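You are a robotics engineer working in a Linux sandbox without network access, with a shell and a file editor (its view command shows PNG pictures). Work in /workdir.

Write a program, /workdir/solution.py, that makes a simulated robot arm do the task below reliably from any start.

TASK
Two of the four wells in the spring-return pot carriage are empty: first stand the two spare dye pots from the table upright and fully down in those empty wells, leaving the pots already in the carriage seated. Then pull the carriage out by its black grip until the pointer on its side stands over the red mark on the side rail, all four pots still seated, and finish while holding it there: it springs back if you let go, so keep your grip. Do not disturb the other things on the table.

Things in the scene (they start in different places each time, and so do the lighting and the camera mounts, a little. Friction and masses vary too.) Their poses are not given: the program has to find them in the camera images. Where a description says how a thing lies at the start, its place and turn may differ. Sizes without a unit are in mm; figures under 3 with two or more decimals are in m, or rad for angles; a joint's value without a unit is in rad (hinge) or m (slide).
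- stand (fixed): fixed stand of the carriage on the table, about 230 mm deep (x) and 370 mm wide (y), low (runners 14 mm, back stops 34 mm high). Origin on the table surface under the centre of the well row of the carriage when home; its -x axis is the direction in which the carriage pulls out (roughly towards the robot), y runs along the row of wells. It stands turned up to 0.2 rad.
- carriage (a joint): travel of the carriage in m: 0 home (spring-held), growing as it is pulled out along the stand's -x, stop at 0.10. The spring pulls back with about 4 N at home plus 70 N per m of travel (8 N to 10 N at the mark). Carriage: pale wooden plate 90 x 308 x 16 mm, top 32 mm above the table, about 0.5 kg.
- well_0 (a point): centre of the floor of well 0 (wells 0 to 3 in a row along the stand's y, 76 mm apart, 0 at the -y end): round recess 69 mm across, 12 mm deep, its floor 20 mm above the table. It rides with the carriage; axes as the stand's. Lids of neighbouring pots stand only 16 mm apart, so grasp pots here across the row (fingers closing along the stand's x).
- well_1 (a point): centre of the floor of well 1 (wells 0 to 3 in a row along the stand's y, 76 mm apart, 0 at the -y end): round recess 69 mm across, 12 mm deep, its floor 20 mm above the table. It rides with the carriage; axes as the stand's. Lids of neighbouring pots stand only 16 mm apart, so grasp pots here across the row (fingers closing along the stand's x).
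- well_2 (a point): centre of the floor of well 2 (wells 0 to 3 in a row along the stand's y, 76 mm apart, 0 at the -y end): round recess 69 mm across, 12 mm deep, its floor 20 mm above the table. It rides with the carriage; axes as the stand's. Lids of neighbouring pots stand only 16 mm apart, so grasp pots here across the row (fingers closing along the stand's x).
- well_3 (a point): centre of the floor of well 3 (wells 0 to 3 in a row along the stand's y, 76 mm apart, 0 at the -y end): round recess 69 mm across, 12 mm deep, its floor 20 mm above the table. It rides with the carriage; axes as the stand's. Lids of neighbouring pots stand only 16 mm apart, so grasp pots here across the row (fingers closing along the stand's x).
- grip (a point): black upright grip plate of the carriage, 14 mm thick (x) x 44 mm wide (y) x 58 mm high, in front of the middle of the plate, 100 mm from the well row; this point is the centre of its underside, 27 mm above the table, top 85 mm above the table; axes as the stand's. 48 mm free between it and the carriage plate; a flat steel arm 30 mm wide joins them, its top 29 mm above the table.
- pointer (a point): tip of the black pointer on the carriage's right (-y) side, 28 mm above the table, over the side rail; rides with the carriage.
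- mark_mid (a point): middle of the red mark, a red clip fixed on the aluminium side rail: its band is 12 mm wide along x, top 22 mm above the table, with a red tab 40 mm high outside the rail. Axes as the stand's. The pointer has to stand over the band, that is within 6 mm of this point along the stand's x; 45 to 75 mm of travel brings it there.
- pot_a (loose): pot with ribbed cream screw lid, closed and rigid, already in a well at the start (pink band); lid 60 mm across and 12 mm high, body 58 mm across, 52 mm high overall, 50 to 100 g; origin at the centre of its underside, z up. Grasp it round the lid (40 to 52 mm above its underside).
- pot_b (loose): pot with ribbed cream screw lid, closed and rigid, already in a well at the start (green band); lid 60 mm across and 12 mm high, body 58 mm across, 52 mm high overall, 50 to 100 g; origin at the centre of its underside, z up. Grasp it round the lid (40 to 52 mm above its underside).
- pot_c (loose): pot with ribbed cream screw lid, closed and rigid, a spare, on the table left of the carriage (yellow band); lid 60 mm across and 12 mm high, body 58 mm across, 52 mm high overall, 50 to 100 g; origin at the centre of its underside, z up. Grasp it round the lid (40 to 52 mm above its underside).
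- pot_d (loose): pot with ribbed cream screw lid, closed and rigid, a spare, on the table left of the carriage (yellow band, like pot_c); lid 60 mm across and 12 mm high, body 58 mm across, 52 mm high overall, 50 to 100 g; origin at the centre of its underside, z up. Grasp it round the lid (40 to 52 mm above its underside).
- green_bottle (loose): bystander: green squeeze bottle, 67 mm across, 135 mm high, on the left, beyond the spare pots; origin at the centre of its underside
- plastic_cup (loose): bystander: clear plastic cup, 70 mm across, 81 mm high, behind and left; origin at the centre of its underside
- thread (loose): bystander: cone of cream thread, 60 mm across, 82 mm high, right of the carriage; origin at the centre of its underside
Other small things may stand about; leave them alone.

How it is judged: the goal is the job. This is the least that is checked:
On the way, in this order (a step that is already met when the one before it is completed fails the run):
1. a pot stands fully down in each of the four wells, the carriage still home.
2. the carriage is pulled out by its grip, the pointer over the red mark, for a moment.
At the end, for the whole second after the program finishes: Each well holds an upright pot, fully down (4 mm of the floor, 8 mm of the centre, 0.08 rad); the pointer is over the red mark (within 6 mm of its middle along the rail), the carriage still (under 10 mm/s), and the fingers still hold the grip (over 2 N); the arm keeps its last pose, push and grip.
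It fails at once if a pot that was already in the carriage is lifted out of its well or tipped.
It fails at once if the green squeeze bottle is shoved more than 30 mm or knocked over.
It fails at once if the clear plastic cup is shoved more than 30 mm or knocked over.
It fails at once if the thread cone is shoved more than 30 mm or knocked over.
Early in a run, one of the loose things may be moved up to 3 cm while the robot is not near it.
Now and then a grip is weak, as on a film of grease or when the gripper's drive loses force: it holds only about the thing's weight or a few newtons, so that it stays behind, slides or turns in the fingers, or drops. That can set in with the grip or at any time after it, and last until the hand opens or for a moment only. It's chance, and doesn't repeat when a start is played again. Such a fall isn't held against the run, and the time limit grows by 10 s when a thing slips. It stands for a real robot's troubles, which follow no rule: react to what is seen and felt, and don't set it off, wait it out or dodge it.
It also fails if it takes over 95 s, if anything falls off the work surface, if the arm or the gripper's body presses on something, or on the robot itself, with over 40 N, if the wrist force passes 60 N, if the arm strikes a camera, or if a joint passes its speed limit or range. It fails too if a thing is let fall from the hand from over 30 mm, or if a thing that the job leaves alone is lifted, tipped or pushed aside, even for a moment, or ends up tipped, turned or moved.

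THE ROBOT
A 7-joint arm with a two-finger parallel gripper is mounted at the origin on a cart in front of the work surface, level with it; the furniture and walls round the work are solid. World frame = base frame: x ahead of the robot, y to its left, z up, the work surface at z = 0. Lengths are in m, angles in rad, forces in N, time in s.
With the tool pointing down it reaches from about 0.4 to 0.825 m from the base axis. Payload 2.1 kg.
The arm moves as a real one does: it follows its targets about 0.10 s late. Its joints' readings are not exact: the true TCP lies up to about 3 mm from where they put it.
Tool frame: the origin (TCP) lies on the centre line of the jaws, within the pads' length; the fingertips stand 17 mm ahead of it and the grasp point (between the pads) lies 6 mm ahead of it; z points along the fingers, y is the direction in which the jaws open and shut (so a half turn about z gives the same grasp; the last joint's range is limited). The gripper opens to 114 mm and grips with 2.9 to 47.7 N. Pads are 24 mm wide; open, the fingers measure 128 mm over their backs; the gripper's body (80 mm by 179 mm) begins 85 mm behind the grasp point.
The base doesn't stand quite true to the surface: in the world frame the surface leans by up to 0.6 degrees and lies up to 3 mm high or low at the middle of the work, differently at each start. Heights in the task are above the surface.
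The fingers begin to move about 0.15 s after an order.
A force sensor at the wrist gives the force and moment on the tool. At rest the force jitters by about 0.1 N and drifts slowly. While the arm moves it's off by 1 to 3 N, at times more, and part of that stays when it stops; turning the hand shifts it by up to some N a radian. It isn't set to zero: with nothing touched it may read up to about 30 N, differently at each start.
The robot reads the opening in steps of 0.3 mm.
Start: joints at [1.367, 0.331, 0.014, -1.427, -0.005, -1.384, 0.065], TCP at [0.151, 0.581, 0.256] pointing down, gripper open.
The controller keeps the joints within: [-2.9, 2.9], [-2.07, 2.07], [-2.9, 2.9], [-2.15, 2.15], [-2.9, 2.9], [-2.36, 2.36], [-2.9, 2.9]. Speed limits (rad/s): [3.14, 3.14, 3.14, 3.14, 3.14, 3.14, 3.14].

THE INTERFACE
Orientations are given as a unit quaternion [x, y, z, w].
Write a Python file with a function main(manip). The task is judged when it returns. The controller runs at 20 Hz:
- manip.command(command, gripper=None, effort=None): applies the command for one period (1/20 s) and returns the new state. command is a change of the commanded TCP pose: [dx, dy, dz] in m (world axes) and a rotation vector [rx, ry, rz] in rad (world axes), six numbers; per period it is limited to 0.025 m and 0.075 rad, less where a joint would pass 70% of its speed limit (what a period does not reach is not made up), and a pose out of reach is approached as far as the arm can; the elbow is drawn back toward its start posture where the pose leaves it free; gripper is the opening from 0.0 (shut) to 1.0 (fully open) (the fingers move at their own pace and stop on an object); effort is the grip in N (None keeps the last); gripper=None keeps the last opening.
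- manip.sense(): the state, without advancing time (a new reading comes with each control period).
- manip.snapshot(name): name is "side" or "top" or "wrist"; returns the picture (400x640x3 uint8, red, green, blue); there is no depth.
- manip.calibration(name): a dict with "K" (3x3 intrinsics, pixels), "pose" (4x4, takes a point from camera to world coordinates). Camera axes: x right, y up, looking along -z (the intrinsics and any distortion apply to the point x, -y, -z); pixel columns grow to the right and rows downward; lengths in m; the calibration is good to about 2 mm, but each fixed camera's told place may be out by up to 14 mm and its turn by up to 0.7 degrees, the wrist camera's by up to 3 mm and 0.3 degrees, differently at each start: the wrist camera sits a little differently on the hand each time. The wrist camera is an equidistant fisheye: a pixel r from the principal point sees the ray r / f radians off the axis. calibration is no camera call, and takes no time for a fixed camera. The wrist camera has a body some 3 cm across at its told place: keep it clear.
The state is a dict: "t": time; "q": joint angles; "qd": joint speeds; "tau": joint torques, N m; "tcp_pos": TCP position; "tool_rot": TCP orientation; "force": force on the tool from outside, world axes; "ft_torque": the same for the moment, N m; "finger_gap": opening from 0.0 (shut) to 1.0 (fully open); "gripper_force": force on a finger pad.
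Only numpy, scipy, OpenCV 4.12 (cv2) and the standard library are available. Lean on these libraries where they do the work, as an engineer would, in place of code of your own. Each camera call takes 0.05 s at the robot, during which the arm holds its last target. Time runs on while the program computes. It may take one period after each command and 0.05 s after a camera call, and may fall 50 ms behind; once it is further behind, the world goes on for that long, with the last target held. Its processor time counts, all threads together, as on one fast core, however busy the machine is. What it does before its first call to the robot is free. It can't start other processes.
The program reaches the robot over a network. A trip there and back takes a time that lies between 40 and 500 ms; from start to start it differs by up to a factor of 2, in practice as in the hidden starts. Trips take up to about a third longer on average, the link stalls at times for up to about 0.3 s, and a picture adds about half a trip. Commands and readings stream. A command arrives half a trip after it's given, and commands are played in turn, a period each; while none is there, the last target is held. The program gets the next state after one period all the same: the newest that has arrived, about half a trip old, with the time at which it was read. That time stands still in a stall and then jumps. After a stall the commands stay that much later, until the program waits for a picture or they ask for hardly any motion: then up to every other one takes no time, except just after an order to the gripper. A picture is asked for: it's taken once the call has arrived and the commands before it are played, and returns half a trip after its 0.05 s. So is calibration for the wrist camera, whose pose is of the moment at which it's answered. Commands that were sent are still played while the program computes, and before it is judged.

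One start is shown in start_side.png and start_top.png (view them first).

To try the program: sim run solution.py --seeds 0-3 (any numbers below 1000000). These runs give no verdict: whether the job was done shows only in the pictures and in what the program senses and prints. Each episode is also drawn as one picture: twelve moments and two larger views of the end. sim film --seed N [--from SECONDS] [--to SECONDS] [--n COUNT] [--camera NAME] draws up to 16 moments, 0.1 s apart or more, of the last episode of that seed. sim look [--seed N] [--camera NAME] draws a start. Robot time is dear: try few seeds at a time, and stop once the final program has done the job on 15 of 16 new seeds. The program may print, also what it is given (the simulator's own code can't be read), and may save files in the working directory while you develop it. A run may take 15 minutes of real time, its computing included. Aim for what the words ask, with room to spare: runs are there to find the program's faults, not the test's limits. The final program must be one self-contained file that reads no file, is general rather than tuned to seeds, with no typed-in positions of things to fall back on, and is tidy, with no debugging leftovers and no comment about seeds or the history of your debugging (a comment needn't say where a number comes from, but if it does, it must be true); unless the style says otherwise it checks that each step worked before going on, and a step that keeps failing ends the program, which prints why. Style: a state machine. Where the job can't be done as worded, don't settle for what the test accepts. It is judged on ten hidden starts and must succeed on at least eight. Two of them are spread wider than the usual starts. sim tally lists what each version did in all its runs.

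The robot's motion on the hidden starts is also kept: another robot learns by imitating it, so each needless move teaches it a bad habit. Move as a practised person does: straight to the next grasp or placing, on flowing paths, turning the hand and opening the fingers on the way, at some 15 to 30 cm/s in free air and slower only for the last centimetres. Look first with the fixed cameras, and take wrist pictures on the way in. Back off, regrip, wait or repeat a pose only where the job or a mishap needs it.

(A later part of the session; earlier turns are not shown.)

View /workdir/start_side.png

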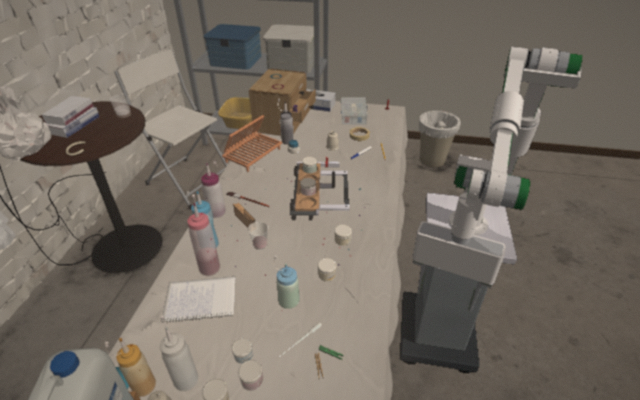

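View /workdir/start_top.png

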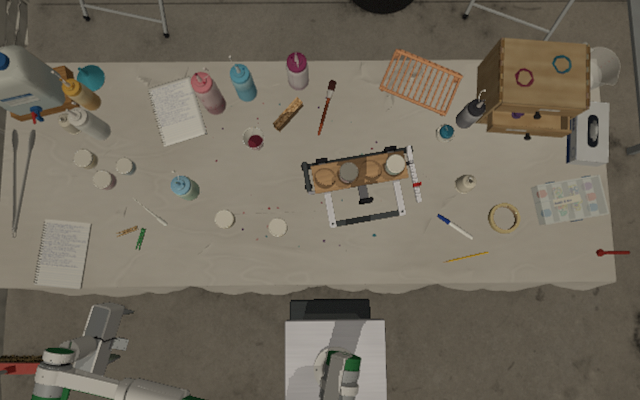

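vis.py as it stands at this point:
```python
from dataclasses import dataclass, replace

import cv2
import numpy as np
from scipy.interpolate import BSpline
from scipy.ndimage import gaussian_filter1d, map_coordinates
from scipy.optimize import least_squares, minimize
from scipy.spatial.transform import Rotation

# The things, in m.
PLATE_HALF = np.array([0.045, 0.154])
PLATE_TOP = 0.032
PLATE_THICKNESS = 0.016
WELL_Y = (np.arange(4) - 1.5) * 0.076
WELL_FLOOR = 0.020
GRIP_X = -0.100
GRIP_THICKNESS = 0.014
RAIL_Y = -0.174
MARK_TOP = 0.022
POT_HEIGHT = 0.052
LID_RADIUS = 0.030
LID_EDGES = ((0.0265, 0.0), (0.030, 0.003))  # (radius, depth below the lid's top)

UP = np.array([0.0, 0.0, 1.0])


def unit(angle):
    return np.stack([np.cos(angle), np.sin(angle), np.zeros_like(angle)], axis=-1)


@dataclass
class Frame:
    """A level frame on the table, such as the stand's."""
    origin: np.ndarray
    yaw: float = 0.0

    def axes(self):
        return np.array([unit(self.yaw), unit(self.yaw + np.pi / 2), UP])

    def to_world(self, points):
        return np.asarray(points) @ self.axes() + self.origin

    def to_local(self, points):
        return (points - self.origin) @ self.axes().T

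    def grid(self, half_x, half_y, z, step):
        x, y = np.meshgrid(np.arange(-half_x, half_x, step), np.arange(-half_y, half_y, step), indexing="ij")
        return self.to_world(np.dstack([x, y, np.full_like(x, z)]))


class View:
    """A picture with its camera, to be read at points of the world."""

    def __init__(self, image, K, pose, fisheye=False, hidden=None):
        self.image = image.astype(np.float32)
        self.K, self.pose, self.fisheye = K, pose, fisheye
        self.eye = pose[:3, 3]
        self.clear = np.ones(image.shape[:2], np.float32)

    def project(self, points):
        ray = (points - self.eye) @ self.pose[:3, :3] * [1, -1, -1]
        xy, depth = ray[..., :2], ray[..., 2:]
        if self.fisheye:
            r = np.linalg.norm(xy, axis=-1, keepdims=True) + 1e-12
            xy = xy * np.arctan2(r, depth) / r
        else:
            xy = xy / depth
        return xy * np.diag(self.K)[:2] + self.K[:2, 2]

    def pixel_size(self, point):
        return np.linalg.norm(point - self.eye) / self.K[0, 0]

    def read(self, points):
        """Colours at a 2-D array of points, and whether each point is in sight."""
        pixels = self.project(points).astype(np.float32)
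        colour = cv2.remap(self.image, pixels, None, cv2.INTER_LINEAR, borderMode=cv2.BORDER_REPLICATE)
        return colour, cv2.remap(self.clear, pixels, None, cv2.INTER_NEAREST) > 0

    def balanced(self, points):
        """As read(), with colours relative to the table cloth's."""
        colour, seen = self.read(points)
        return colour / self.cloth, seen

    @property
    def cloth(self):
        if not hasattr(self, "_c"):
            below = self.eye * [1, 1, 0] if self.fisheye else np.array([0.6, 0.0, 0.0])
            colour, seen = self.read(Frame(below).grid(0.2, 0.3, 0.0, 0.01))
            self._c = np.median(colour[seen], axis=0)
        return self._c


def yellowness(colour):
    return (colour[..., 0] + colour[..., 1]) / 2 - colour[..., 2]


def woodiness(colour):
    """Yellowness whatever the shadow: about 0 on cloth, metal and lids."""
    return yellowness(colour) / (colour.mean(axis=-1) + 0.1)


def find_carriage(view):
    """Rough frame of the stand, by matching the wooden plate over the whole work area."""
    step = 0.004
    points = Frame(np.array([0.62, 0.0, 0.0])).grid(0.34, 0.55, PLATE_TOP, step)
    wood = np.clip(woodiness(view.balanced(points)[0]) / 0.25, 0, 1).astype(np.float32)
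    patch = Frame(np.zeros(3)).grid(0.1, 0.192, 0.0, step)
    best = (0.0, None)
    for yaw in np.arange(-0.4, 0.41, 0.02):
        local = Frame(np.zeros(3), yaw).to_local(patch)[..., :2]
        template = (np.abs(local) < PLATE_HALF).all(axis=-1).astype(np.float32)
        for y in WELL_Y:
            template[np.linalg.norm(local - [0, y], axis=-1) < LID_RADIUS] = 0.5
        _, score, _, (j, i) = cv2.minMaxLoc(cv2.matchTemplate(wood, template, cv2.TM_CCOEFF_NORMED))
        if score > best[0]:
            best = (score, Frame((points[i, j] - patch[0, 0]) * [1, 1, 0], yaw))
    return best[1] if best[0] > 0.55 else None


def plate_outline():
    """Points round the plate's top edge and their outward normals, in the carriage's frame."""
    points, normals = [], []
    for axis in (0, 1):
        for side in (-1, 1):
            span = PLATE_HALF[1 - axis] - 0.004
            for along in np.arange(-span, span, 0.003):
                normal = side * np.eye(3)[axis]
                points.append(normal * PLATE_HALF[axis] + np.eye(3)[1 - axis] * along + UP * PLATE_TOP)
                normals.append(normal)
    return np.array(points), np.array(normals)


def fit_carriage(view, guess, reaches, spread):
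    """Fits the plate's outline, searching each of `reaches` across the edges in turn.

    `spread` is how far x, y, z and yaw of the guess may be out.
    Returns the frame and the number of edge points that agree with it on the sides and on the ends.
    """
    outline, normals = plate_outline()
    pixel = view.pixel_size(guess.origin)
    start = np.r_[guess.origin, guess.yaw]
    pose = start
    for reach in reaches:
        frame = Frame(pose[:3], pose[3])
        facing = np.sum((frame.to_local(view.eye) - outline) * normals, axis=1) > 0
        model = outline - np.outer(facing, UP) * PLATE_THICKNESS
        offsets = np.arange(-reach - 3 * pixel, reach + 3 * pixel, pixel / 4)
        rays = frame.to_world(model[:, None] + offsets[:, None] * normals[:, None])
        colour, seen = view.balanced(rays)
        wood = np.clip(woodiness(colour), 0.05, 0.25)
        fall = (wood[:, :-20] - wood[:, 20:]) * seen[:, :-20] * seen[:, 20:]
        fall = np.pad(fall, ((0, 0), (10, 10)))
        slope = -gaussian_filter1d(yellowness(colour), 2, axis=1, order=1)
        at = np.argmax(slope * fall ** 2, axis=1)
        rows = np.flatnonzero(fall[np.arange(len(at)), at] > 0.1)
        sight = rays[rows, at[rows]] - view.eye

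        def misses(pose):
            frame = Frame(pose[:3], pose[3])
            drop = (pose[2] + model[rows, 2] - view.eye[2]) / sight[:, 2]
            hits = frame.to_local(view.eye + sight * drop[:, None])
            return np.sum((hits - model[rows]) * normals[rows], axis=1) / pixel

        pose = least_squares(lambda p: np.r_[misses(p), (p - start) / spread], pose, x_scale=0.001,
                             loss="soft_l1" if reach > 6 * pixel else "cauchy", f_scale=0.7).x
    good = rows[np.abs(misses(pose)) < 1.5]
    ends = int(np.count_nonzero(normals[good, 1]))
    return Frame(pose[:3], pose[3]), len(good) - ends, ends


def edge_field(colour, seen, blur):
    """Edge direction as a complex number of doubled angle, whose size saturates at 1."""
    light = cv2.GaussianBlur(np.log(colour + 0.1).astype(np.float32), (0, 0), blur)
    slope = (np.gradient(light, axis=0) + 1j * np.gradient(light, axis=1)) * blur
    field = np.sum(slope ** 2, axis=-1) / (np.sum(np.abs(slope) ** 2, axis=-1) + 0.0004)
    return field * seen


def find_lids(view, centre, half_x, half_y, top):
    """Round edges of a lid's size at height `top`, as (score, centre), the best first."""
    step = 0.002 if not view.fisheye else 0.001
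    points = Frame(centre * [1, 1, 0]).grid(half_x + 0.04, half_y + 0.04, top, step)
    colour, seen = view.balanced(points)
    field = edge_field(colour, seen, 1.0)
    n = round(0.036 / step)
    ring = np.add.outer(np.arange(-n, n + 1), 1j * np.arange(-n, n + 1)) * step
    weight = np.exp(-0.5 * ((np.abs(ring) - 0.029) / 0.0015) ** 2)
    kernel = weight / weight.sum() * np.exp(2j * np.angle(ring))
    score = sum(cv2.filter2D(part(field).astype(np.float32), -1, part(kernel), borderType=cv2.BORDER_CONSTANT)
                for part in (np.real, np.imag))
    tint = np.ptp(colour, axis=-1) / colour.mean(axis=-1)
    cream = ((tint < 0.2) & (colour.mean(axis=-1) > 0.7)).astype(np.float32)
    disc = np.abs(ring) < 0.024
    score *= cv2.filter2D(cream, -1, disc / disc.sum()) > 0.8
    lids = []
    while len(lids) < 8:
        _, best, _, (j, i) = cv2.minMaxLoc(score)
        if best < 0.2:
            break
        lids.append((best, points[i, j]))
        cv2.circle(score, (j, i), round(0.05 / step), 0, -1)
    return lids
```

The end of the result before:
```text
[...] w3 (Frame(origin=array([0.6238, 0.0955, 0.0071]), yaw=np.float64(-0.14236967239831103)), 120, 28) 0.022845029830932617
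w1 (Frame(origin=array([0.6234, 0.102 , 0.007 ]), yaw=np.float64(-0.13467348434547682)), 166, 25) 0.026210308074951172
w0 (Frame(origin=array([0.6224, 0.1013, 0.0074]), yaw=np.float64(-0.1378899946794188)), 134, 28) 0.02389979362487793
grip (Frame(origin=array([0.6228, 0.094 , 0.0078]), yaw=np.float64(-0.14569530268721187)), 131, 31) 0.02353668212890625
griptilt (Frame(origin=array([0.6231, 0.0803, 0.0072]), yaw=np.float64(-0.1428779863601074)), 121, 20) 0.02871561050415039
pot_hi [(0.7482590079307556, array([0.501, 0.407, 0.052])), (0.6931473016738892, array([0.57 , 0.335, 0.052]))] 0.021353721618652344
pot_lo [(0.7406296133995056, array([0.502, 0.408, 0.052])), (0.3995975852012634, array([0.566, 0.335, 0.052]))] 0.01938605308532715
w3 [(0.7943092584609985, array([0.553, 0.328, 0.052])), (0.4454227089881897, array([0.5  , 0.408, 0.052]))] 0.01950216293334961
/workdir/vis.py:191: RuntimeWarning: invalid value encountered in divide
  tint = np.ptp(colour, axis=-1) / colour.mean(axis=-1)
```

```bash
cd /workdir; cat > t3.py <<'E'
from vis import *
import pickle,glob,time
log,st=pickle.load(open(glob.glob('data/e_*')[0],'rb'))
np.set_printoptions(precision=4,suppress=True)
def T(s):
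    M=np.eye(4);M[:3,:3]=Rotation.from_quat(s['tool_rot']).as_matrix();M[:3,3]=s['tcp_pos'];return M
he=np.linalg.inv(T(log[2][4]))@log[2][2]['pose']
V={l[0]:View(l[1],l[2]['K'],T(l[3])@he,True) for l in log[2:-1]}
S={l[0]:l[3] for l in log}
f0=Frame(np.array([.6238,.0955,.007]),-.142)
for n in('w3','w1','w0','grip','griptilt'):
    print(n,fit_carriage(V[n],f0,(.006,.003),[.003,.003,.005,.03]),np.abs(S[n]['qd']).max())
# polar unwrap of lids
out=[]
for n,y in(('w3',.114),('w1',-.038),('w0',-.038),('grip',.114),('grip',-.038),('pot_lo',None),('pot_hi',None)):
    v=V[n]; c=f0.to_world([0,y,.072]) if y else np.array([.502,.408,.059])
    L=find_lids(v,c,.012,.012,c[2]); print(n,L[:1]); c=L[0][1]
    a=np.linspace(0,2*np.pi,720); r=np.arange(.02,.04,.0001)
    col,_=v.read(c+r[:,None,None]*unit(a)[None]); col[[65,100],::6]=255; out.append(col)
cv2.imwrite('pics/m0.png',np.vstack(out)[...,::-1])
ims=[]
for n in('pot_lo','w3','grip','griptilt'):
    v=V[n]; im=v.image.astype(np.uint8).copy(); g=S[n]['finger_gap']*.057; M=T(S[n])
    for sd in(-1,1):
      for sect in ([(.012,.007,.017),(.016,.022,-.07)],[(.018,.06,-.062),(.018,.06,-.1)]):
        P=np.array([[sx*w,sd*(g+k*t),z] for w,t,z in sect for sx in(-1,1) for k in(0,1)])
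        h=cv2.convexHull(v.project(P@M[:3,:3].T+M[:3,3]).astype(np.int32)); cv2.polylines(im,[h],True,(255,0,0))
    P=np.array([[.04,y,-.12] for y in np.linspace(-.09,.09,20)]);cv2.polylines(im,[v.project(P@M[:3,:3].T+M[:3,3]).astype(np.int32)],False,(255,0,0))
    ims.append(im[180:])
cv2.imwrite('pics/m1.png',cv2.resize(np.vstack([np.hstack(ims[:2]),np.hstack(ims[2:])])[...,::-1],None,fx=1.4,fy=1.4))
E
python3 t3.py
```

View /workdir/pics/m0.png

View /workdir/pics/m1.png

```text
w3 (Frame(origin=array([0.6236, 0.0949, 0.0071]), yaw=np.float64(-0.14399417972466308)), 120, 28) 0.020129079275197404
w1 (Frame(origin=array([0.6219, 0.0961, 0.007 ]), yaw=np.float64(-0.14085064906082706)), 166, 25) 0.11669872549420257
w0 (Frame(origin=array([0.6208, 0.0915, 0.0072]), yaw=np.float64(-0.15443718389259933)), 134, 28) 0.1808082287049255
grip (Frame(origin=array([0.6223, 0.0947, 0.0079]), yaw=np.float64(-0.14439077517850252)), 131, 31) 0.01744784528228189
griptilt (Frame(origin=array([0.6239, 0.0936, 0.006 ]), yaw=np.float64(-0.13808162571152635)), 118, 1) 0.047668368382916534
w3 [(0.8947635889053345, array([0.6399, 0.2104, 0.079 ]))]
w1 [(0.9043529629707336, array([0.6164, 0.0609, 0.079 ]))]
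w0 [(0.9180204272270203, array([0.6144, 0.0549, 0.079 ]))]
grip [(0.8060469627380371, array([0.6369, 0.2094, 0.079 ]))]
grip [(0.797885537147522, array([0.6154, 0.0599, 0.079 ]))]
pot_lo [(0.6797544956207275, array([0.501, 0.41 , 0.059]))]
pot_hi [(0.7162678241729736, array([0.501, 0.409, 0.059]))]
[ WARN:0@0.478] global loadsave.cpp:1063 imwrite_ Unsupported depth image for selected encoder is fallbacked to CV_8U.
```

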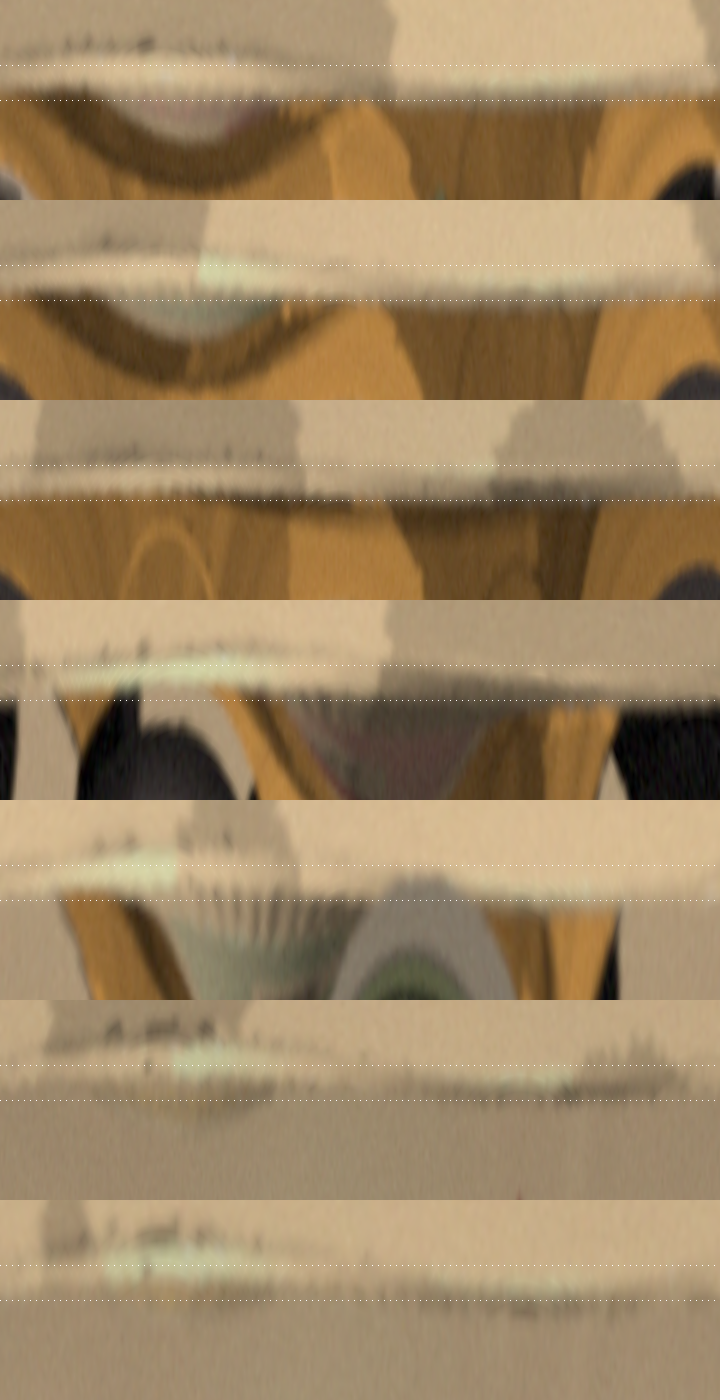

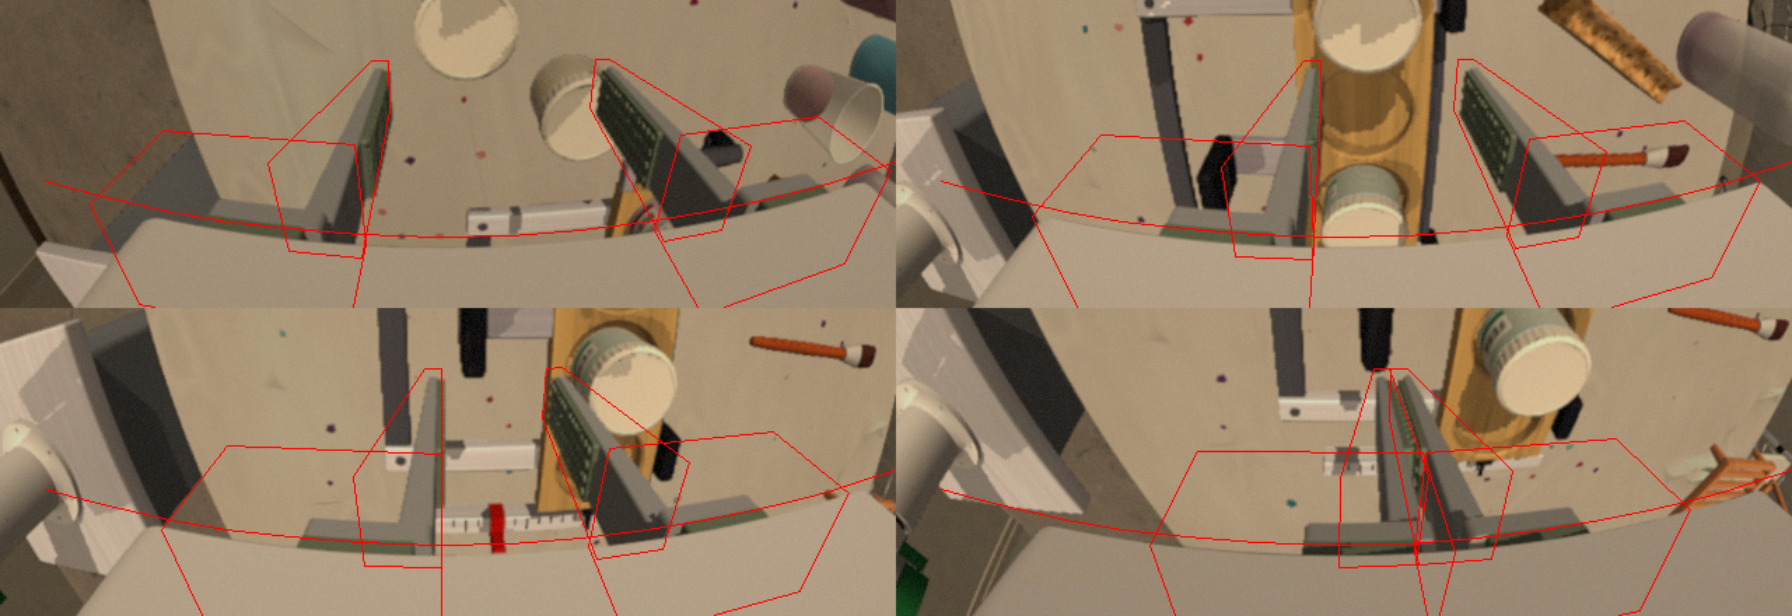

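```bash
cd /workdir; cat > solution.py <<'E'
"""Stand two spare dye pots in the carriage's empty wells, then pull the carriage out to the red mark.

The top camera gives the rough layout. A wrist picture on the way in refines each grasp and placing.
Finger gap, grip force, wrist force and pictures check each step before the next one starts.
"""
from collections import Counter
from dataclasses import dataclass

import cv2
import numpy as np
from scipy.interpolate import BSpline
from scipy.ndimage import gaussian_filter1d
from scipy.optimize import least_squares
from scipy.spatial.transform import Rotation

# The things, in m.
PLATE_HALF = np.array([0.045, 0.154])
PLATE_TOP = 0.032
PLATE_THICKNESS = 0.016
WELL_Y = (np.arange(4) - 1.5) * 0.076
WELL_FLOOR = 0.020
GRIP_X = -0.100
GRIP_THICKNESS = 0.014
RAIL_Y = -0.174
MARK_TOP = 0.022
POT_HEIGHT = 0.052
LID_RADIUS = 0.030
RIM_RADIUS = 0.0295  # the lid's most distinct edge, just below its chamfer
RIM_HEIGHT = 0.050

# The robot.
PERIOD = 0.05
MAX_GAP = 0.114
REACH = 0.87
DOWN = Rotation.from_matrix([[0, 1, 0], [1, 0, 0], [0, 0, -1]])  # jaws along x, camera on the left
UP = np.array([0.0, 0.0, 1.0])

# The motion.
SPEED = 0.28
FINE_SPEED = 0.05
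ACCELERATION = 0.7
TURN_RADIUS = 0.25  # a turn of 1 rad takes as long as a move of this length
HOVER = 0.15
POT_HOLD = 0.048  # TCP above the underside of a held pot
GRIP_HOLD = 0.068  # TCP above the table when holding the grip
POT_OPENING = 0.084
GRIP_OPENING = 0.046
POT_EFFORT = 16.0
GRIP_EFFORT = 30.0


def unit(angle):
    return np.stack([np.cos(angle), np.sin(angle), np.zeros_like(angle)], axis=-1)


@dataclass
class Frame:
    """A level frame on the table, such as the stand's."""
    origin: np.ndarray
    yaw: float = 0.0

    def axes(self):
        return np.array([unit(self.yaw), unit(self.yaw + np.pi / 2), UP])

    def to_world(self, points):
        return np.asarray(points) @ self.axes() + self.origin

    def to_local(self, points):
        return (points - self.origin) @ self.axes().T

    def grid(self, half_x, half_y, z, step):
        x, y = np.meshgrid(np.arange(-half_x, half_x, step), np.arange(-half_y, half_y, step), indexing="ij")
        return self.to_world(np.dstack([x, y, np.full_like(x, z)]))


# ---------------------------------------------------------------- seeing

class View:
    """A picture with its camera, to be read at points of the world."""

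    def __init__(self, image, K, pose, fisheye=False, solids=()):
        self.image = image.astype(np.float32) + 1
        self.K, self.pose, self.fisheye = K, pose, fisheye
        self.eye = pose[:3, 3]
        self.clear = np.ones(image.shape[:2], np.uint8)
        for solid in solids:
            self.hide(solid)
        middle = self.eye * [1, 1, 0] if fisheye else np.array([0.6, 0.0, 0.0])
        self.cloth = np.ones(3, np.float32)
        colour, seen = self.read(Frame(middle).grid(0.2, 0.3, 0.0, 0.01))
        self.cloth = np.median(colour[seen], axis=0)

    def project(self, points):
        ray = (points - self.eye) @ self.pose[:3, :3] * [1, -1, -1]
        xy, depth = ray[..., :2], ray[..., 2:]
        if self.fisheye:
            r = np.linalg.norm(xy, axis=-1, keepdims=True) + 1e-12
            xy = xy * np.arctan2(r, depth) / r
        else:
            xy = xy / depth
        return xy * np.diag(self.K)[:2] + self.K[:2, 2]

    def hide(self, solid):
        """Leaves out the part of the picture that a convex body covers."""
        outline = cv2.convexHull(np.round(self.project(solid)).astype(np.int32))
        cv2.fillConvexPoly(self.clear, outline, 0)
        cv2.polylines(self.clear, [outline], True, 0, 9)

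    def pixel_size(self, point):
        return np.linalg.norm(point - self.eye) / self.K[0, 0]

    def read(self, points):
        """Colours, relative to the table cloth's, at a 2-D array of points, and which of them are in sight."""
        pixels = self.project(points).astype(np.float32)
        colour = cv2.remap(self.image, pixels, None, cv2.INTER_LINEAR, borderMode=cv2.BORDER_REPLICATE)
        return colour / self.cloth, cv2.remap(self.clear, pixels, None, cv2.INTER_NEAREST) > 0


def hand_solids(gap):
    """Convex pieces of the hand as the wrist camera sees it, in the tool frame."""
    def finger_part(side, sections):
        return np.array([[x, side * (gap / 2 + y), z] for half, thick, z in sections
                         for x in (-half, half) for y in (0, thick)])

    parts = [finger_part(side, sections) for side in (-1, 1) for sections in
             (((0.010, 0.005, 0.016), (0.012, 0.013, -0.09)), ((0.014, 0.05, -0.088), (0.014, 0.05, -0.125)))]
    body = [np.array([[x, y + dy, -0.124] for x in (0.04, -0.04) for dy in (0, 0.02)])
            for y in np.arange(-0.09, 0.08, 0.02)]
    return parts + body


def pot_solid(base):
    ring = base + LID_RADIUS * unit(np.linspace(0, 2 * np.pi, 24))
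    return np.vstack([ring, ring + POT_HEIGHT * UP])


def yellowness(colour):
    return (colour[..., 0] + colour[..., 1]) / 2 - colour[..., 2]


def woodiness(colour):
    """Yellowness whatever the shadow: about 0 on cloth, metal and lids."""
    return yellowness(colour) / (colour.mean(axis=-1) + 0.1)


def find_carriage(view):
    """Rough frame of the carriage, by matching its wooden plate over the whole work area."""
    step = 0.004
    points = Frame(np.array([0.62, 0.0, 0.0])).grid(0.34, 0.55, PLATE_TOP, step)
    wood = np.clip(woodiness(view.read(points)[0]) / 0.25, 0, 1).astype(np.float32)
    patch = Frame(np.zeros(3)).grid(0.1, 0.192, 0.0, step)
    best_score, best = 0.55, None
    for yaw in np.arange(-0.4, 0.41, 0.02):
        local = Frame(np.zeros(3), yaw).to_local(patch)[..., :2]
        template = (np.abs(local) < PLATE_HALF).all(axis=-1).astype(np.float32)
        for y in WELL_Y:
            template[np.linalg.norm(local - [0, y], axis=-1) < LID_RADIUS] = 0.5
        _, score, _, (j, i) = cv2.minMaxLoc(cv2.matchTemplate(wood, template, cv2.TM_CCOEFF_NORMED))
        if score > best_score:
            best_score, best = score, Frame((points[i, j] - patch[0, 0]) * [1, 1, 0], yaw)
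    return best


def plate_outline():
    """Points round the plate's top edge and their outward normals, in the carriage's frame."""
    points, normals = [], []
    for axis in (0, 1):
        span = PLATE_HALF[1 - axis] - 0.004
        for normal in (np.eye(3)[axis], -np.eye(3)[axis]):
            for along in np.arange(-span, span, 0.003):
                points.append(normal * PLATE_HALF[axis] + np.eye(3)[1 - axis] * along + UP * PLATE_TOP)
                normals.append(normal)
    return np.array(points), np.array(normals)


def fit_carriage(view, guess, reaches, spread):
    """Fits the plate's outline, searching as far as each of `reaches` across the edges in turn.

    `spread` is how far x, y, z and yaw of the guess may be out.
    Returns the frame, and how many edge points agree with it on the long sides and on the ends.
    """
    outline, normals = plate_outline()
    pixel = view.pixel_size(guess.origin)
    pose = start = np.r_[guess.origin, guess.yaw]
    for reach in reaches:
        frame = Frame(pose[:3], pose[3])
        facing = np.sum((frame.to_local(view.eye) - outline) * normals, axis=1) > 0
        model = outline - np.outer(facing, UP) * PLATE_THICKNESS
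        offsets = np.arange(-reach - 3 * pixel, reach + 3 * pixel, pixel / 4)
        lines = frame.to_world(model[:, None] + offsets[:, None] * normals[:, None])
        colour, seen = view.read(lines)
        wood = np.clip(woodiness(colour), 0.05, 0.25)
        fall = np.pad((wood[:, :-20] - wood[:, 20:]) * seen[:, :-20] * seen[:, 20:], ((0, 0), (10, 10)))
        slope = -gaussian_filter1d(yellowness(colour), 2, axis=1, order=1)
        at = np.argmax(slope * fall ** 2, axis=1)
        rows = np.flatnonzero(fall[np.arange(len(at)), at] > 0.1)
        sight = lines[rows, at[rows]] - view.eye

        def misses(pose):
            drop = (pose[2] + model[rows, 2] - view.eye[2]) / sight[:, 2]
            hits = Frame(pose[:3], pose[3]).to_local(view.eye + sight * drop[:, None])
            return np.sum((hits - model[rows]) * normals[rows], axis=1) / pixel

        pose = least_squares(lambda p: np.r_[misses(p), (p - start) / spread], pose, x_scale=0.001,
                             loss="soft_l1" if reach > 6 * pixel else "cauchy", f_scale=0.7).x
    good = rows[np.abs(misses(pose)) < 1.5]
    on_ends = np.count_nonzero(normals[good, 1])
    return Frame(pose[:3], pose[3]), len(good) - on_ends, on_ends


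def empty_wells(view, carriage):
    def shows_wood(y):
        colour, _ = view.read(Frame(carriage.to_world([0, y, 0])).grid(0.012, 0.012, POT_HEIGHT, 0.003))
        return np.median(woodiness(colour)) > 0.14

    return [well for well, y in enumerate(WELL_Y) if shows_wood(y)]


def find_lids(view, centre, half_x, half_y, least=0.42):
    """Centres of the cream discs of a lid's size at the height of `centre`, the clearest first.

    Edges count by their direction alone, so that a lid in shadow is found as well.
    """
    step = 0.001 if view.fisheye else 0.002
    points = Frame(centre).grid(half_x + 0.04, half_y + 0.04, 0.0, step)
    colour, seen = view.read(points)
    light = cv2.GaussianBlur(np.log(colour + 0.1), (0, 0), 1.0)
    slope = np.gradient(light, axis=0) + 1j * np.gradient(light, axis=1)
    edges = seen * np.sum(slope ** 2, axis=-1) / (np.sum(np.abs(slope) ** 2, axis=-1) + 0.0004)
    span = np.arange(-round(0.036 / step), round(0.036 / step) + 1) * step
    offset = np.add.outer(span, 1j * span)
    ring = np.exp(-0.5 * ((np.abs(offset) - 0.029) / 0.0015) ** 2)
    kernel = ring / ring.sum() * np.exp(2j * np.angle(offset))
    score = sum(cv2.filter2D(part(edges).astype(np.float32), -1, part(kernel), borderType=cv2.BORDER_CONSTANT)
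                for part in (np.real, np.imag))
    brightness = colour.mean(axis=-1)
    cream = (np.ptp(colour, axis=-1) < 0.2 * brightness) & (brightness > 0.6)
    disc = np.abs(offset) < 0.024
    score *= cv2.filter2D(cream.astype(np.float32), -1, disc / disc.sum()) > 0.75
    lids = []
    while True:
        _, best, _, (j, i) = cv2.minMaxLoc(score)
        if best < least:
            return lids
        lids.append(points[i, j])
        cv2.circle(score, (j, i), round(0.05 / step), 0, -1)


def fit_rim(view, guess, height_spread):
    """Centre of a level lid's rim near `guess`, and the share of the rim in sight that agrees with it."""
    spokes = unit(np.linspace(0, 2 * np.pi, 120, endpoint=False))
    pixel = view.pixel_size(guess)
    centre = guess
    for reach in (0.004, 0.0025, 0.002):
        radii = RIM_RADIUS + np.arange(-reach, reach, pixel / 4)
        lines = centre + radii[:, None] * spokes[:, None]
        colour, seen = view.read(lines)
        slope = gaussian_filter1d(colour, 2, axis=1, order=1).sum(axis=-1)
        strength = np.maximum(-slope, 0.4 * slope)
        rows = np.flatnonzero(seen.all(axis=1))
        sight = lines[rows, strength[rows].argmax(axis=1)] - view.eye

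        def misses(centre):
            hits = view.eye + sight * ((centre[2] - view.eye[2]) / sight[:, 2:])
            return (np.linalg.norm(hits - centre, axis=1) - RIM_RADIUS) / pixel

        centre = least_squares(lambda c: np.r_[misses(c), (c - guess) / [0.01, 0.01, height_spread]], centre,
                               x_scale=0.001, loss="cauchy", f_scale=0.7).x
    return centre, np.count_nonzero(np.abs(misses(centre)) < 1.2) / max(len(rows), 30)


def find_travel(view, carriage):
    """How far the carriage has to go for its pointer, on the line of the wells, to reach the red band."""
    local = Frame(np.array([-0.06, RAIL_Y, 0.0])).grid(0.04, 0.006, MARK_TOP, 0.0005)
    colour, seen = view.read(carriage.to_world(local))
    red = np.clip((colour[..., 0] - colour[..., 1]) / colour.sum(axis=-1), 0, None).mean(axis=1)
    band = np.flatnonzero(red > red.max() / 2)
    x = local[band, 0, 0]
    if red.max() < 0.15 or not 0.009 < np.ptp(x) < 0.017 or not seen[band].all():
        return None
    return -x.mean()


def clutter_points(view, pot):
    """Points round a pot at which something other than cloth, specks or cream lids is seen."""
    step = 0.003
    points = Frame(pot).grid(0.15, 0.15, 0.02, step)
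    colour, seen = view.read(points)
    brightness = colour.mean(axis=-1)
    odd = seen & ((np.ptp(colour, axis=-1) > 0.25 * brightness) | (brightness < 0.55))
    odd &= np.linalg.norm((points - pot)[..., :2], axis=-1) > 0.045
    odd = cv2.morphologyEx(odd.astype(np.uint8), cv2.MORPH_OPEN, np.ones((4, 4))) > 0
    teal = odd & (colour[..., 1] > 1.15 * colour[..., 0])
    return points[odd], points[teal]


def grasp_room(pot, yaw, low, tall):
    """Room left round the open hand at a pot: `low` points can meet the fingers, `tall` ones the body too."""
    room = 0.04
    for points, half in ((low, (POT_OPENING / 2 + 0.012, 0.012)), (tall, (0.09, 0.04))):
        if len(points):
            outside = np.maximum(np.abs(Frame(pot, yaw).to_local(points)[:, :2]) - half, 0)
            room = min(room, np.linalg.norm(outside, axis=1).min())
    return room


def choose_yaw(view, pot, others, preferred):
    """The turn of the hand that leaves the fingers room, as near to the preferred one as may be."""
    low, tall = clutter_points(view, pot)
    low = np.vstack([low] + [pot_solid(other) for other in others])
    yaws = preferred + np.arange(-14, 15) * 0.1
    yaws = yaws[np.abs(yaws) < 1.5]
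    return max(yaws, key=lambda yaw: grasp_room(pot, yaw, low, tall) - 0.015 * abs(yaw - preferred))


# ---------------------------------------------------------------- moving

def plan(controls, fine):
    """Poses, one a period, along a smooth curve through a polygon of (x, y, z, yaw) control points.

    The last `fine` metres are taken slowly.
    """
    scale = np.array([1, 1, 1, TURN_RADIUS])
    controls = np.array(controls) * scale
    degree = min(2, len(controls) - 1)
    knots = np.r_[np.zeros(degree), np.linspace(0, 1, len(controls) - degree + 1), np.ones(degree)]
    curve = BSpline(knots, controls, degree)(np.linspace(0, 1, 400))
    arc = np.r_[0, np.cumsum(np.linalg.norm(np.diff(curve, axis=0), axis=1) + 1e-9)]
    s, ds = np.linspace(0, arc[-1], 200, retstep=True)
    path = np.column_stack([np.interp(s, arc, column) for column in curve.T])
    bend = np.linalg.norm(np.gradient(np.gradient(path, ds, axis=0), ds, axis=0), axis=1)
    limit = np.minimum(SPEED ** 2, 1.5 * ACCELERATION / (bend + 1e-6))
    limit[s > s[-1] - fine] = FINE_SPEED ** 2
    limit[[0, -1]] = 0
    speed = np.sqrt(np.min(limit + 2 * ACCELERATION * np.abs(s[:, None] - s), axis=1))
    time = np.r_[0, np.cumsum(2 * ds / (speed[1:] + speed[:-1]))]
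    progress = np.interp(np.arange(-5, time[-1] / PERIOD + 6) * PERIOD, time, s)
    progress = np.convolve(progress, np.ones(6) / 6, mode="valid")
    return np.column_stack([np.interp(progress, s, column) for column in path.T]) / scale


class Arm:
    """Streams smooth moves to the robot and keeps track of the pose it was told."""

    def __init__(self, manip):
        self.manip = manip
        self.state = manip.sense()
        self.position = np.array(self.state["tcp_pos"])
        self.rotation = Rotation.from_quat(self.state["tool_rot"])
        self.yaw = (self.rotation * DOWN.inv()).as_rotvec()[2]
        self.sag = np.zeros(3)  # measured minus told position, at the last stop
        wrist = manip.calibration("wrist")
        self.wrist_K = wrist["K"]
        self.mount = np.linalg.inv(self.tool_pose()) @ wrist["pose"]

    @property
    def tcp(self):
        return np.array(self.state["tcp_pos"])

    @property
    def gap(self):
        return self.state["finger_gap"] * MAX_GAP

    @property
    def force(self):
        return np.array(self.state["force"])

    def tool_pose(self):
        pose = np.eye(4)
        pose[:3, :3] = Rotation.from_quat(self.state["tool_rot"]).as_matrix()
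        pose[:3, 3] = self.tcp
        return pose

    def step(self, pose=None, gap=None, effort=None):
        """One period: go to a pose (x, y, z, yaw) or stay, and give the fingers an order if there is one."""
        command = np.zeros(6)
        if pose is not None:
            rotation = Rotation.from_rotvec(pose[3] * UP) * DOWN
            command = np.r_[pose[:3] - self.position, (rotation * self.rotation.inv()).as_rotvec()]
            self.position, self.rotation, self.yaw = pose[:3], rotation, pose[3]
        self.state = self.manip.command(command, gripper=None if gap is None else gap / MAX_GAP, effort=effort)

    def move(self, points, yaw=None, fine=0.0, gap=None, stop=None):
        """Flows past the points to the last one, turning on the longest leg.

        Brakes and returns False as soon as `stop()` holds.
        """
        points = np.vstack([self.position, np.array(points) - self.sag])
        turn_leg = np.argmax(np.linalg.norm(np.diff(points, axis=0), axis=1))
        yaws = np.where(np.arange(len(points)) > turn_leg, self.yaw if yaw is None else yaw, self.yaw)
        poses = plan(np.column_stack([points, yaws]), fine)
        for before, pose in zip(poses, poses[1:]):
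            self.step(pose, gap)
            gap = None
            if stop and stop():
                for share in np.cumsum([0.7, 0.4, 0.15]):
                    self.step(pose + share * (pose - before))
                return False
        return True

    def wait(self, condition, seconds):
        for _ in range(round(seconds / PERIOD)):
            if condition():
                return True
            self.step()
        return condition()

    def is_still(self):
        return np.abs(self.state["qd"]).max() < 0.04

    def close(self, width, effort):
        """Closes the fingers. True if they then press firmly on something of about this width."""
        self.step(gap=0.0, effort=effort)
        self.wait(lambda: self.holds(width, effort) or self.gap < width / 2, 2.0)
        return self.holds(width, effort)

    def holds(self, width, effort):
        return abs(self.gap - width) < 0.005 and self.state["gripper_force"] > 0.6 * effort

    def open(self, gap):
        self.step(gap=gap)
        self.wait(lambda: self.gap > gap - 0.008, 2.0)

    def wrist_view(self):
        """A wrist picture with the arm at rest, so that its pose is known."""
        for _ in range(4):
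            image = self.manip.snapshot("wrist")
            self.state = self.manip.sense()
            if self.is_still():
                break
        self.sag = self.tcp - self.position
        tool = self.tool_pose()
        solids = [solid @ tool[:3, :3].T + tool[:3, 3] for solid in hand_solids(self.gap)]
        return View(image, self.wrist_K, tool @ self.mount, fisheye=True, solids=solids)

    def top_view(self):
        image = self.manip.snapshot("top")
        self.state = self.manip.sense()
        camera = self.manip.calibration("top")
        return View(image, camera["K"], camera["pose"])


# ---------------------------------------------------------------- the job

class GiveUp(Exception):
    """The job can't be finished; the message says why."""


def at_height(point, z):
    return np.array([point[0], point[1], z])


class Job:
    """The state machine. Each state is a method that returns the next state, or None at the end."""

    def __init__(self, manip):
        self.arm = Arm(manip)
        self.park = self.arm.position
        self.setbacks = Counter()
        self.seen_from_top = None  # the carriage's frame as the top camera has it
        self.carriage = None  # its best known frame, at home
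        self.measured = False  # whether the wrist camera has fixed that frame
        self.top = None
        self.travel = None
        self.wells, self.spares = [], []
        self.pot = self.pot_yaw = self.in_hand = None

    def run(self):
        state = self.survey
        while state:
            print(f"{self.arm.state['t']:5.1f} s  {state.__name__}")
            state = state()

    def retry(self, state, why, tries=4):
        print(f"         {why}")
        self.setbacks[why] += 1
        if self.setbacks[why] >= tries:
            raise GiveUp(f"{why}, {tries} times")
        return state

    def survey(self):
        """Find the carriage, its empty wells, the mark and the spare pots with the top camera."""
        self.top = self.arm.top_view()
        rough = find_carriage(self.top)
        if rough is None:
            return self.retry(self.survey, "the carriage is not to be seen")
        frame = self.seen_from_top = fit_carriage(self.top, rough, (0.008, 0.004), [0.02, 0.02, 1e-4, 0.1])[0]
        if not self.measured:
            self.carriage = frame
        self.travel = find_travel(self.top, frame) or self.travel
        self.wells = empty_wells(self.top, frame)
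        lids = find_lids(self.top, np.array([0.56, 0.15, RIM_HEIGHT]), 0.32, 0.5)
        self.spares = [lid - RIM_HEIGHT * UP for lid in lids if np.hypot(*lid[:2]) < REACH
                       and (np.abs(frame.to_local(lid)[:2]) > PLATE_HALF).any()][:len(self.wells)]
        print("DBG", frame, self.travel, self.wells, self.spares)
        if len(self.spares) < len(self.wells):
            return self.retry(self.survey, "fewer upright spare pots than empty wells are to be seen")
        return self.approach_pot if self.wells else self.approach_grip

    def approach_pot(self):
        """Go over the nearest spare pot and find it with the wrist camera."""
        arm = self.arm
        self.spares.sort(key=lambda spare: np.linalg.norm(spare - arm.position))
        spare, others = self.spares[0], self.spares[1:]
        yaw = choose_yaw(self.top, spare, others, self.carriage.yaw)
        shift = self.carriage.origin - self.seen_from_top.origin
        self.fly_to(spare + shift + HOVER * UP, yaw, POT_OPENING)
        view = arm.wrist_view()
        expected = spare + shift + RIM_HEIGHT * UP
        lids = sorted(find_lids(view, expected, 0.13, 0.13), key=lambda lid: np.linalg.norm(lid - expected))
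        if not lids or np.linalg.norm(lids[0] - expected) > 0.07:
            return self.retry(self.clear_view, "the spare pot is not where it was")
        rim, agreement = fit_rim(view, lids[0], 0.001)
        self.pot = rim - RIM_HEIGHT * UP
        self.pot_yaw = choose_yaw(view, self.pot, [lid - RIM_HEIGHT * UP for lid in lids[1:]], yaw)
        print("DBG", expected, lids, rim, agreement, yaw, self.pot_yaw, arm.sag)
        return self.grasp_pot

    def fly_to(self, goal, yaw, gap):
        """Rise clear of whatever the fingers are round, and arc over to the goal."""
        here = self.arm.position + self.arm.sag
        rise = [at_height(here, z) for z in (here[2] + 0.03, goal[2] + 0.015)] if here[2] < HOVER - 0.04 else []
        self.arm.move(rise + [goal], yaw, gap=None if rise and gap < self.arm.gap - 0.01 else gap)

    def grasp_pot(self):
        arm = self.arm
        hold = self.pot + POT_HOLD * UP
        arm.move([hold + 0.075 * UP, hold + 0.03 * UP, hold], self.pot_yaw, fine=0.008)
        if not arm.close(2 * LID_RADIUS, POT_EFFORT):
            print("DBG", arm.state)
            arm.open(POT_OPENING)
            return self.retry(self.approach_pot, "no firm grip on the pot")
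        print("DBG", (arm.tcp - hold) * 1e3, arm.gap)
        return self.carry_pot

    def dropped(self):
        return self.arm.gap < 2 * LID_RADIUS - 0.015

    def carry_pot(self):
        """Carry the pot over the carriage, and there measure both the carriage and the pot in the fingers."""
        arm = self.arm
        y = WELL_Y[self.wells[-1]]
        look = self.carriage.to_world([0, y if self.measured else max(y, 0.03), HOVER])
        here = arm.position + arm.sag
        arrived = arm.move([here + 0.03 * UP, at_height(here, look[2] + 0.01), look], self.carriage.yaw,
                           stop=self.dropped)
        view = arm.wrist_view() if arrived else None
        if self.dropped():
            return self.retry(self.clear_view, "the pot slipped out of the fingers")
        expected = arm.tcp + (RIM_HEIGHT - POT_HOLD) * UP
        lids = find_lids(view, expected, 0.01, 0.015, 0.1)
        rim, agreement = fit_rim(view, lids[0] if lids else expected, 0.01)
        self.in_hand = rim - RIM_HEIGHT * UP - arm.tcp
        view.hide(pot_solid(rim - RIM_HEIGHT * UP))
        if not self.measure_carriage(view):
            raise GiveUp("the wrist camera does not find the carriage")
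        print("DBG", self.in_hand * 1e3, agreement, arm.sag)
        return self.seat_pot

    def measure_carriage(self, view):
        if self.measured:
            frame, sides, ends = fit_carriage(view, self.carriage, (0.006, 0.003), [0.001, 0.001, 0.001, 0.005])
        else:
            frame, sides, ends = fit_carriage(view, self.carriage, (0.04, 0.01, 0.003), [0.03, 0.03, 0.005, 0.03])
        print("DBG", frame, sides, ends)
        if sides < 30 or (ends < 8 and not self.measured):
            return False
        self.carriage, self.measured = frame, True
        return True

    def seat_pot(self):
        arm = self.arm
        seat = self.carriage.to_world([0, WELL_Y[self.wells[-1]], WELL_FLOOR]) - self.in_hand
        free = arm.force
        arm.move([at_height(seat, arm.tcp[2]), seat + 0.05 * UP, seat - 0.002 * UP], self.carriage.yaw, fine=0.016)
        arm.wait(lambda: arm.is_still() and arm.tcp[2] < seat[2] + 0.016, 1.5)
        print("DBG", (arm.tcp - seat) * 1e3, arm.force - free)
        for _ in range(3):
            if (arm.force - free)[2] > 3:
                break
            arm.move([arm.position + arm.sag - 0.0025 * UP])
            arm.wait(lambda: False, 0.5)
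            print("DBG", (arm.tcp - seat) * 1e3, arm.force - free)
        return self.release_pot

    def release_pot(self):
        arm = self.arm
        arm.open(POT_OPENING)
        view = arm.wrist_view()
        rim, agreement = fit_rim(view, self.carriage.to_world([0, WELL_Y[self.wells[-1]], WELL_FLOOR + RIM_HEIGHT]), 0.01)
        print("DBG", self.carriage.to_local(rim) - [0, WELL_Y[self.wells[-1]], WELL_FLOOR + RIM_HEIGHT], agreement)
        self.wells.pop()
        self.spares.pop(0)
        return self.approach_pot if self.wells else self.approach_grip

    def clear_view(self):
        self.fly_to(self.park, 0.0, POT_OPENING)
        return self.survey

    def approach_grip(self):
        arm = self.arm
        self.fly_to(self.carriage.to_world([GRIP_X, 0, HOVER]), self.carriage.yaw, POT_OPENING)
        view = arm.wrist_view()
        self.measure_carriage(view)
        travel = find_travel(view, self.carriage)
        print("DBG", travel, self.travel)
        self.travel = travel or self.travel
        return self.take_grip

    def take_grip(self):
        arm = self.arm
        hold = self.carriage.to_world([GRIP_X, 0, GRIP_HOLD])
        free = arm.force
        arm.move([hold + 0.06 * UP, hold + 0.03 * UP, hold], self.carriage.yaw, gap=GRIP_OPENING)
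        ok = arm.close(GRIP_THICKNESS, GRIP_EFFORT)
        print("DBG", ok, (arm.tcp - hold) * 1e3, arm.force - free, arm.gap)
        return self.pull

    def pull(self):
        arm = self.arm
        goal = self.carriage.to_world([GRIP_X - self.travel, 0, GRIP_HOLD])
        arm.move([goal], fine=0.005)
        view = arm.top_view()
        guess = Frame(self.seen_from_top.to_world([-self.travel, 0, 0]), self.seen_from_top.yaw)
        frame, sides, ends = fit_carriage(view, guess, (0.012, 0.004), [0.01, 0.002, 1e-4, 1e-4])
        print("DBG", (arm.tcp - goal) * 1e3, self.seen_from_top.to_local(frame.origin), sides, ends, arm.state["gripper_force"])


def main(manip):
    try:
        Job(manip).run()
        print("Done: four pots seated, and the carriage held with its pointer over the mark.")
    except GiveUp as reason:
        print(f"Stopped: {reason}.")
E
cat > rec.py <<'E'
import sys, pickle, time, traceback; sys.path.insert(0,'/workdir')
import numpy as np
import solution
np.set_printoptions(precision=4,suppress=True,linewidth=160,legacy='1.25')
class Rec:
    def __init__(s,m): s.m=m; s.pics=[]; s.cmds=[]; s.cal={}
    def sense(s): return s.m.sense()
    def command(s,c,gripper=None,effort=None):
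        r=s.m.command(c,gripper=gripper,effort=effort); s.cmds.append((np.array(c),gripper,effort,r)); return r
    def snapshot(s,n):
        im=s.m.snapshot(n); s.pics.append((n,im,s.m.sense(),sys._getframe(2).f_code.co_name,len(s.cmds))); return im
    def calibration(s,n):
        c=s.m.calibration(n); s.cal.setdefault(n,(c,s.m.sense())); return c
def main(m):
    r=Rec(m)
    try: solution.main(r)
    except Exception: traceback.print_exc(file=sys.stdout)
    name='/workdir/data/r_%d.pkl'%(time.time_ns()//10**6%10**8)
    pickle.dump((r.pics,r.cmds,r.cal),open(name,'wb')); print(name)
E
sim run rec.py --seeds 23
```

```text
seed 23: ran (26.89 s, 0.37 s of it while the program computed)
  peaks (forces smoothed over 0.04 s; joint_speed as a share of its limit): {'wrist_N': 17.31, 'joint_speed': 0.3}
  printed:
      0.0 s  survey
    DBG Frame(origin=array([0.6239, 0.0846, 0.    ]), yaw=-0.16681888542003154) None [0, 2] [array([0.506, 0.4  , 0.   ]), array([0.572, 0.328, 0.   ])]
      0.2 s  approach_pot
    DBG [0.506 0.4   0.05 ] [array([0.502, 0.407, 0.05 ]), array([0.57 , 0.334, 0.05 ])] [0.5018 0.4069 0.0499] 0.9666666666666667 -0.06681888542003153 -0.06681888542003153 [ 0.0017 -0.0018  0.0007]
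      2.8 s  grasp_pot
    DBG [-0.0839 -0.2807 -0.7329] 0.06001617051259469
      4.5 s  carry_pot
    DBG Frame(origin=array([0.6228, 0.0946, 0.0076]), yaw=-0.14594914389718203) 107 52
    DBG [  1.0869  -0.2174 -43.4221] 0.7894736842105263 [ 0.0019 -0.0016  0.0006]
      7.0 s  seat_pot
    DBG [ 0.1773 -0.0617 -1.6298] [0.1398 0.1381 0.1229]
    DBG [ 0.2121 -0.0345 -2.2207] [-2.2643 -0.0451 14.1953]
      9.4 s  release_pot
    DBG [ 0.0002  0.0007 -0.0009] 0.7706422018348624
     10.5 s  approach_pot
    DBG [0.5708 0.338  0.0576] [array([0.5558, 0.327 , 0.0576]), array([0.6468, 0.194 , 0.0576])] [0.5554 0.3248 0.0507] 0.9083333333333333 0.054050856102817985 0.554050856102818 [ 0.0019 -0.0013  0.0004]
     12.6 s  grasp_pot
    DBG [-0.567  -0.9596 -0.7528] 0.06001617051259469
     14.8 s  carry_pot
    DBG Frame(origin=array([0.6225, 0.0946, 0.0073]), yaw=-0.1483567422886123) 125 0
    DBG [  1.7111   2.672  -43.4019] 0.8571428571428571 [ 0.0021 -0.0018  0.0003]
     17.7 s  seat_pot
    DBG [-0.1042  0.1455 -0.6699] [ 0.3401 -0.1543 -0.3695]
    DBG [ 0.9346 -0.0402 -1.0635] [-3.8621  0.4197 17.3928]
     20.0 s  release_pot
    DBG [ 0.0014  0.0005 -0.    ] 0.7596153846153846
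     20.9 s  approach_grip
    DBG Frame(origin=array([0.6233, 0.0947, 0.0076]), yaw=-0.14432571696567117) 87 30
    DBG 0.07574999999999998 None
     22.8 s  take_grip
    DBG True [-2.3012 -0.4608 -0.3517] [-3.9564 -2.1547  3.792 ] 0.014070776818742295
     24.3 s  pull
    DBG [ 8.7764 -1.558  -0.7321] [-0.0651  0.0001 -0.    ] 179 51 30.4470956325531
    Done: four pots seated, and the carriage held with its pointer over the mark.
    /workdir/data/r_20710039.pkl
seed 23 drawn, picture: /workdir/pics/film_3_23.png
1 run
```

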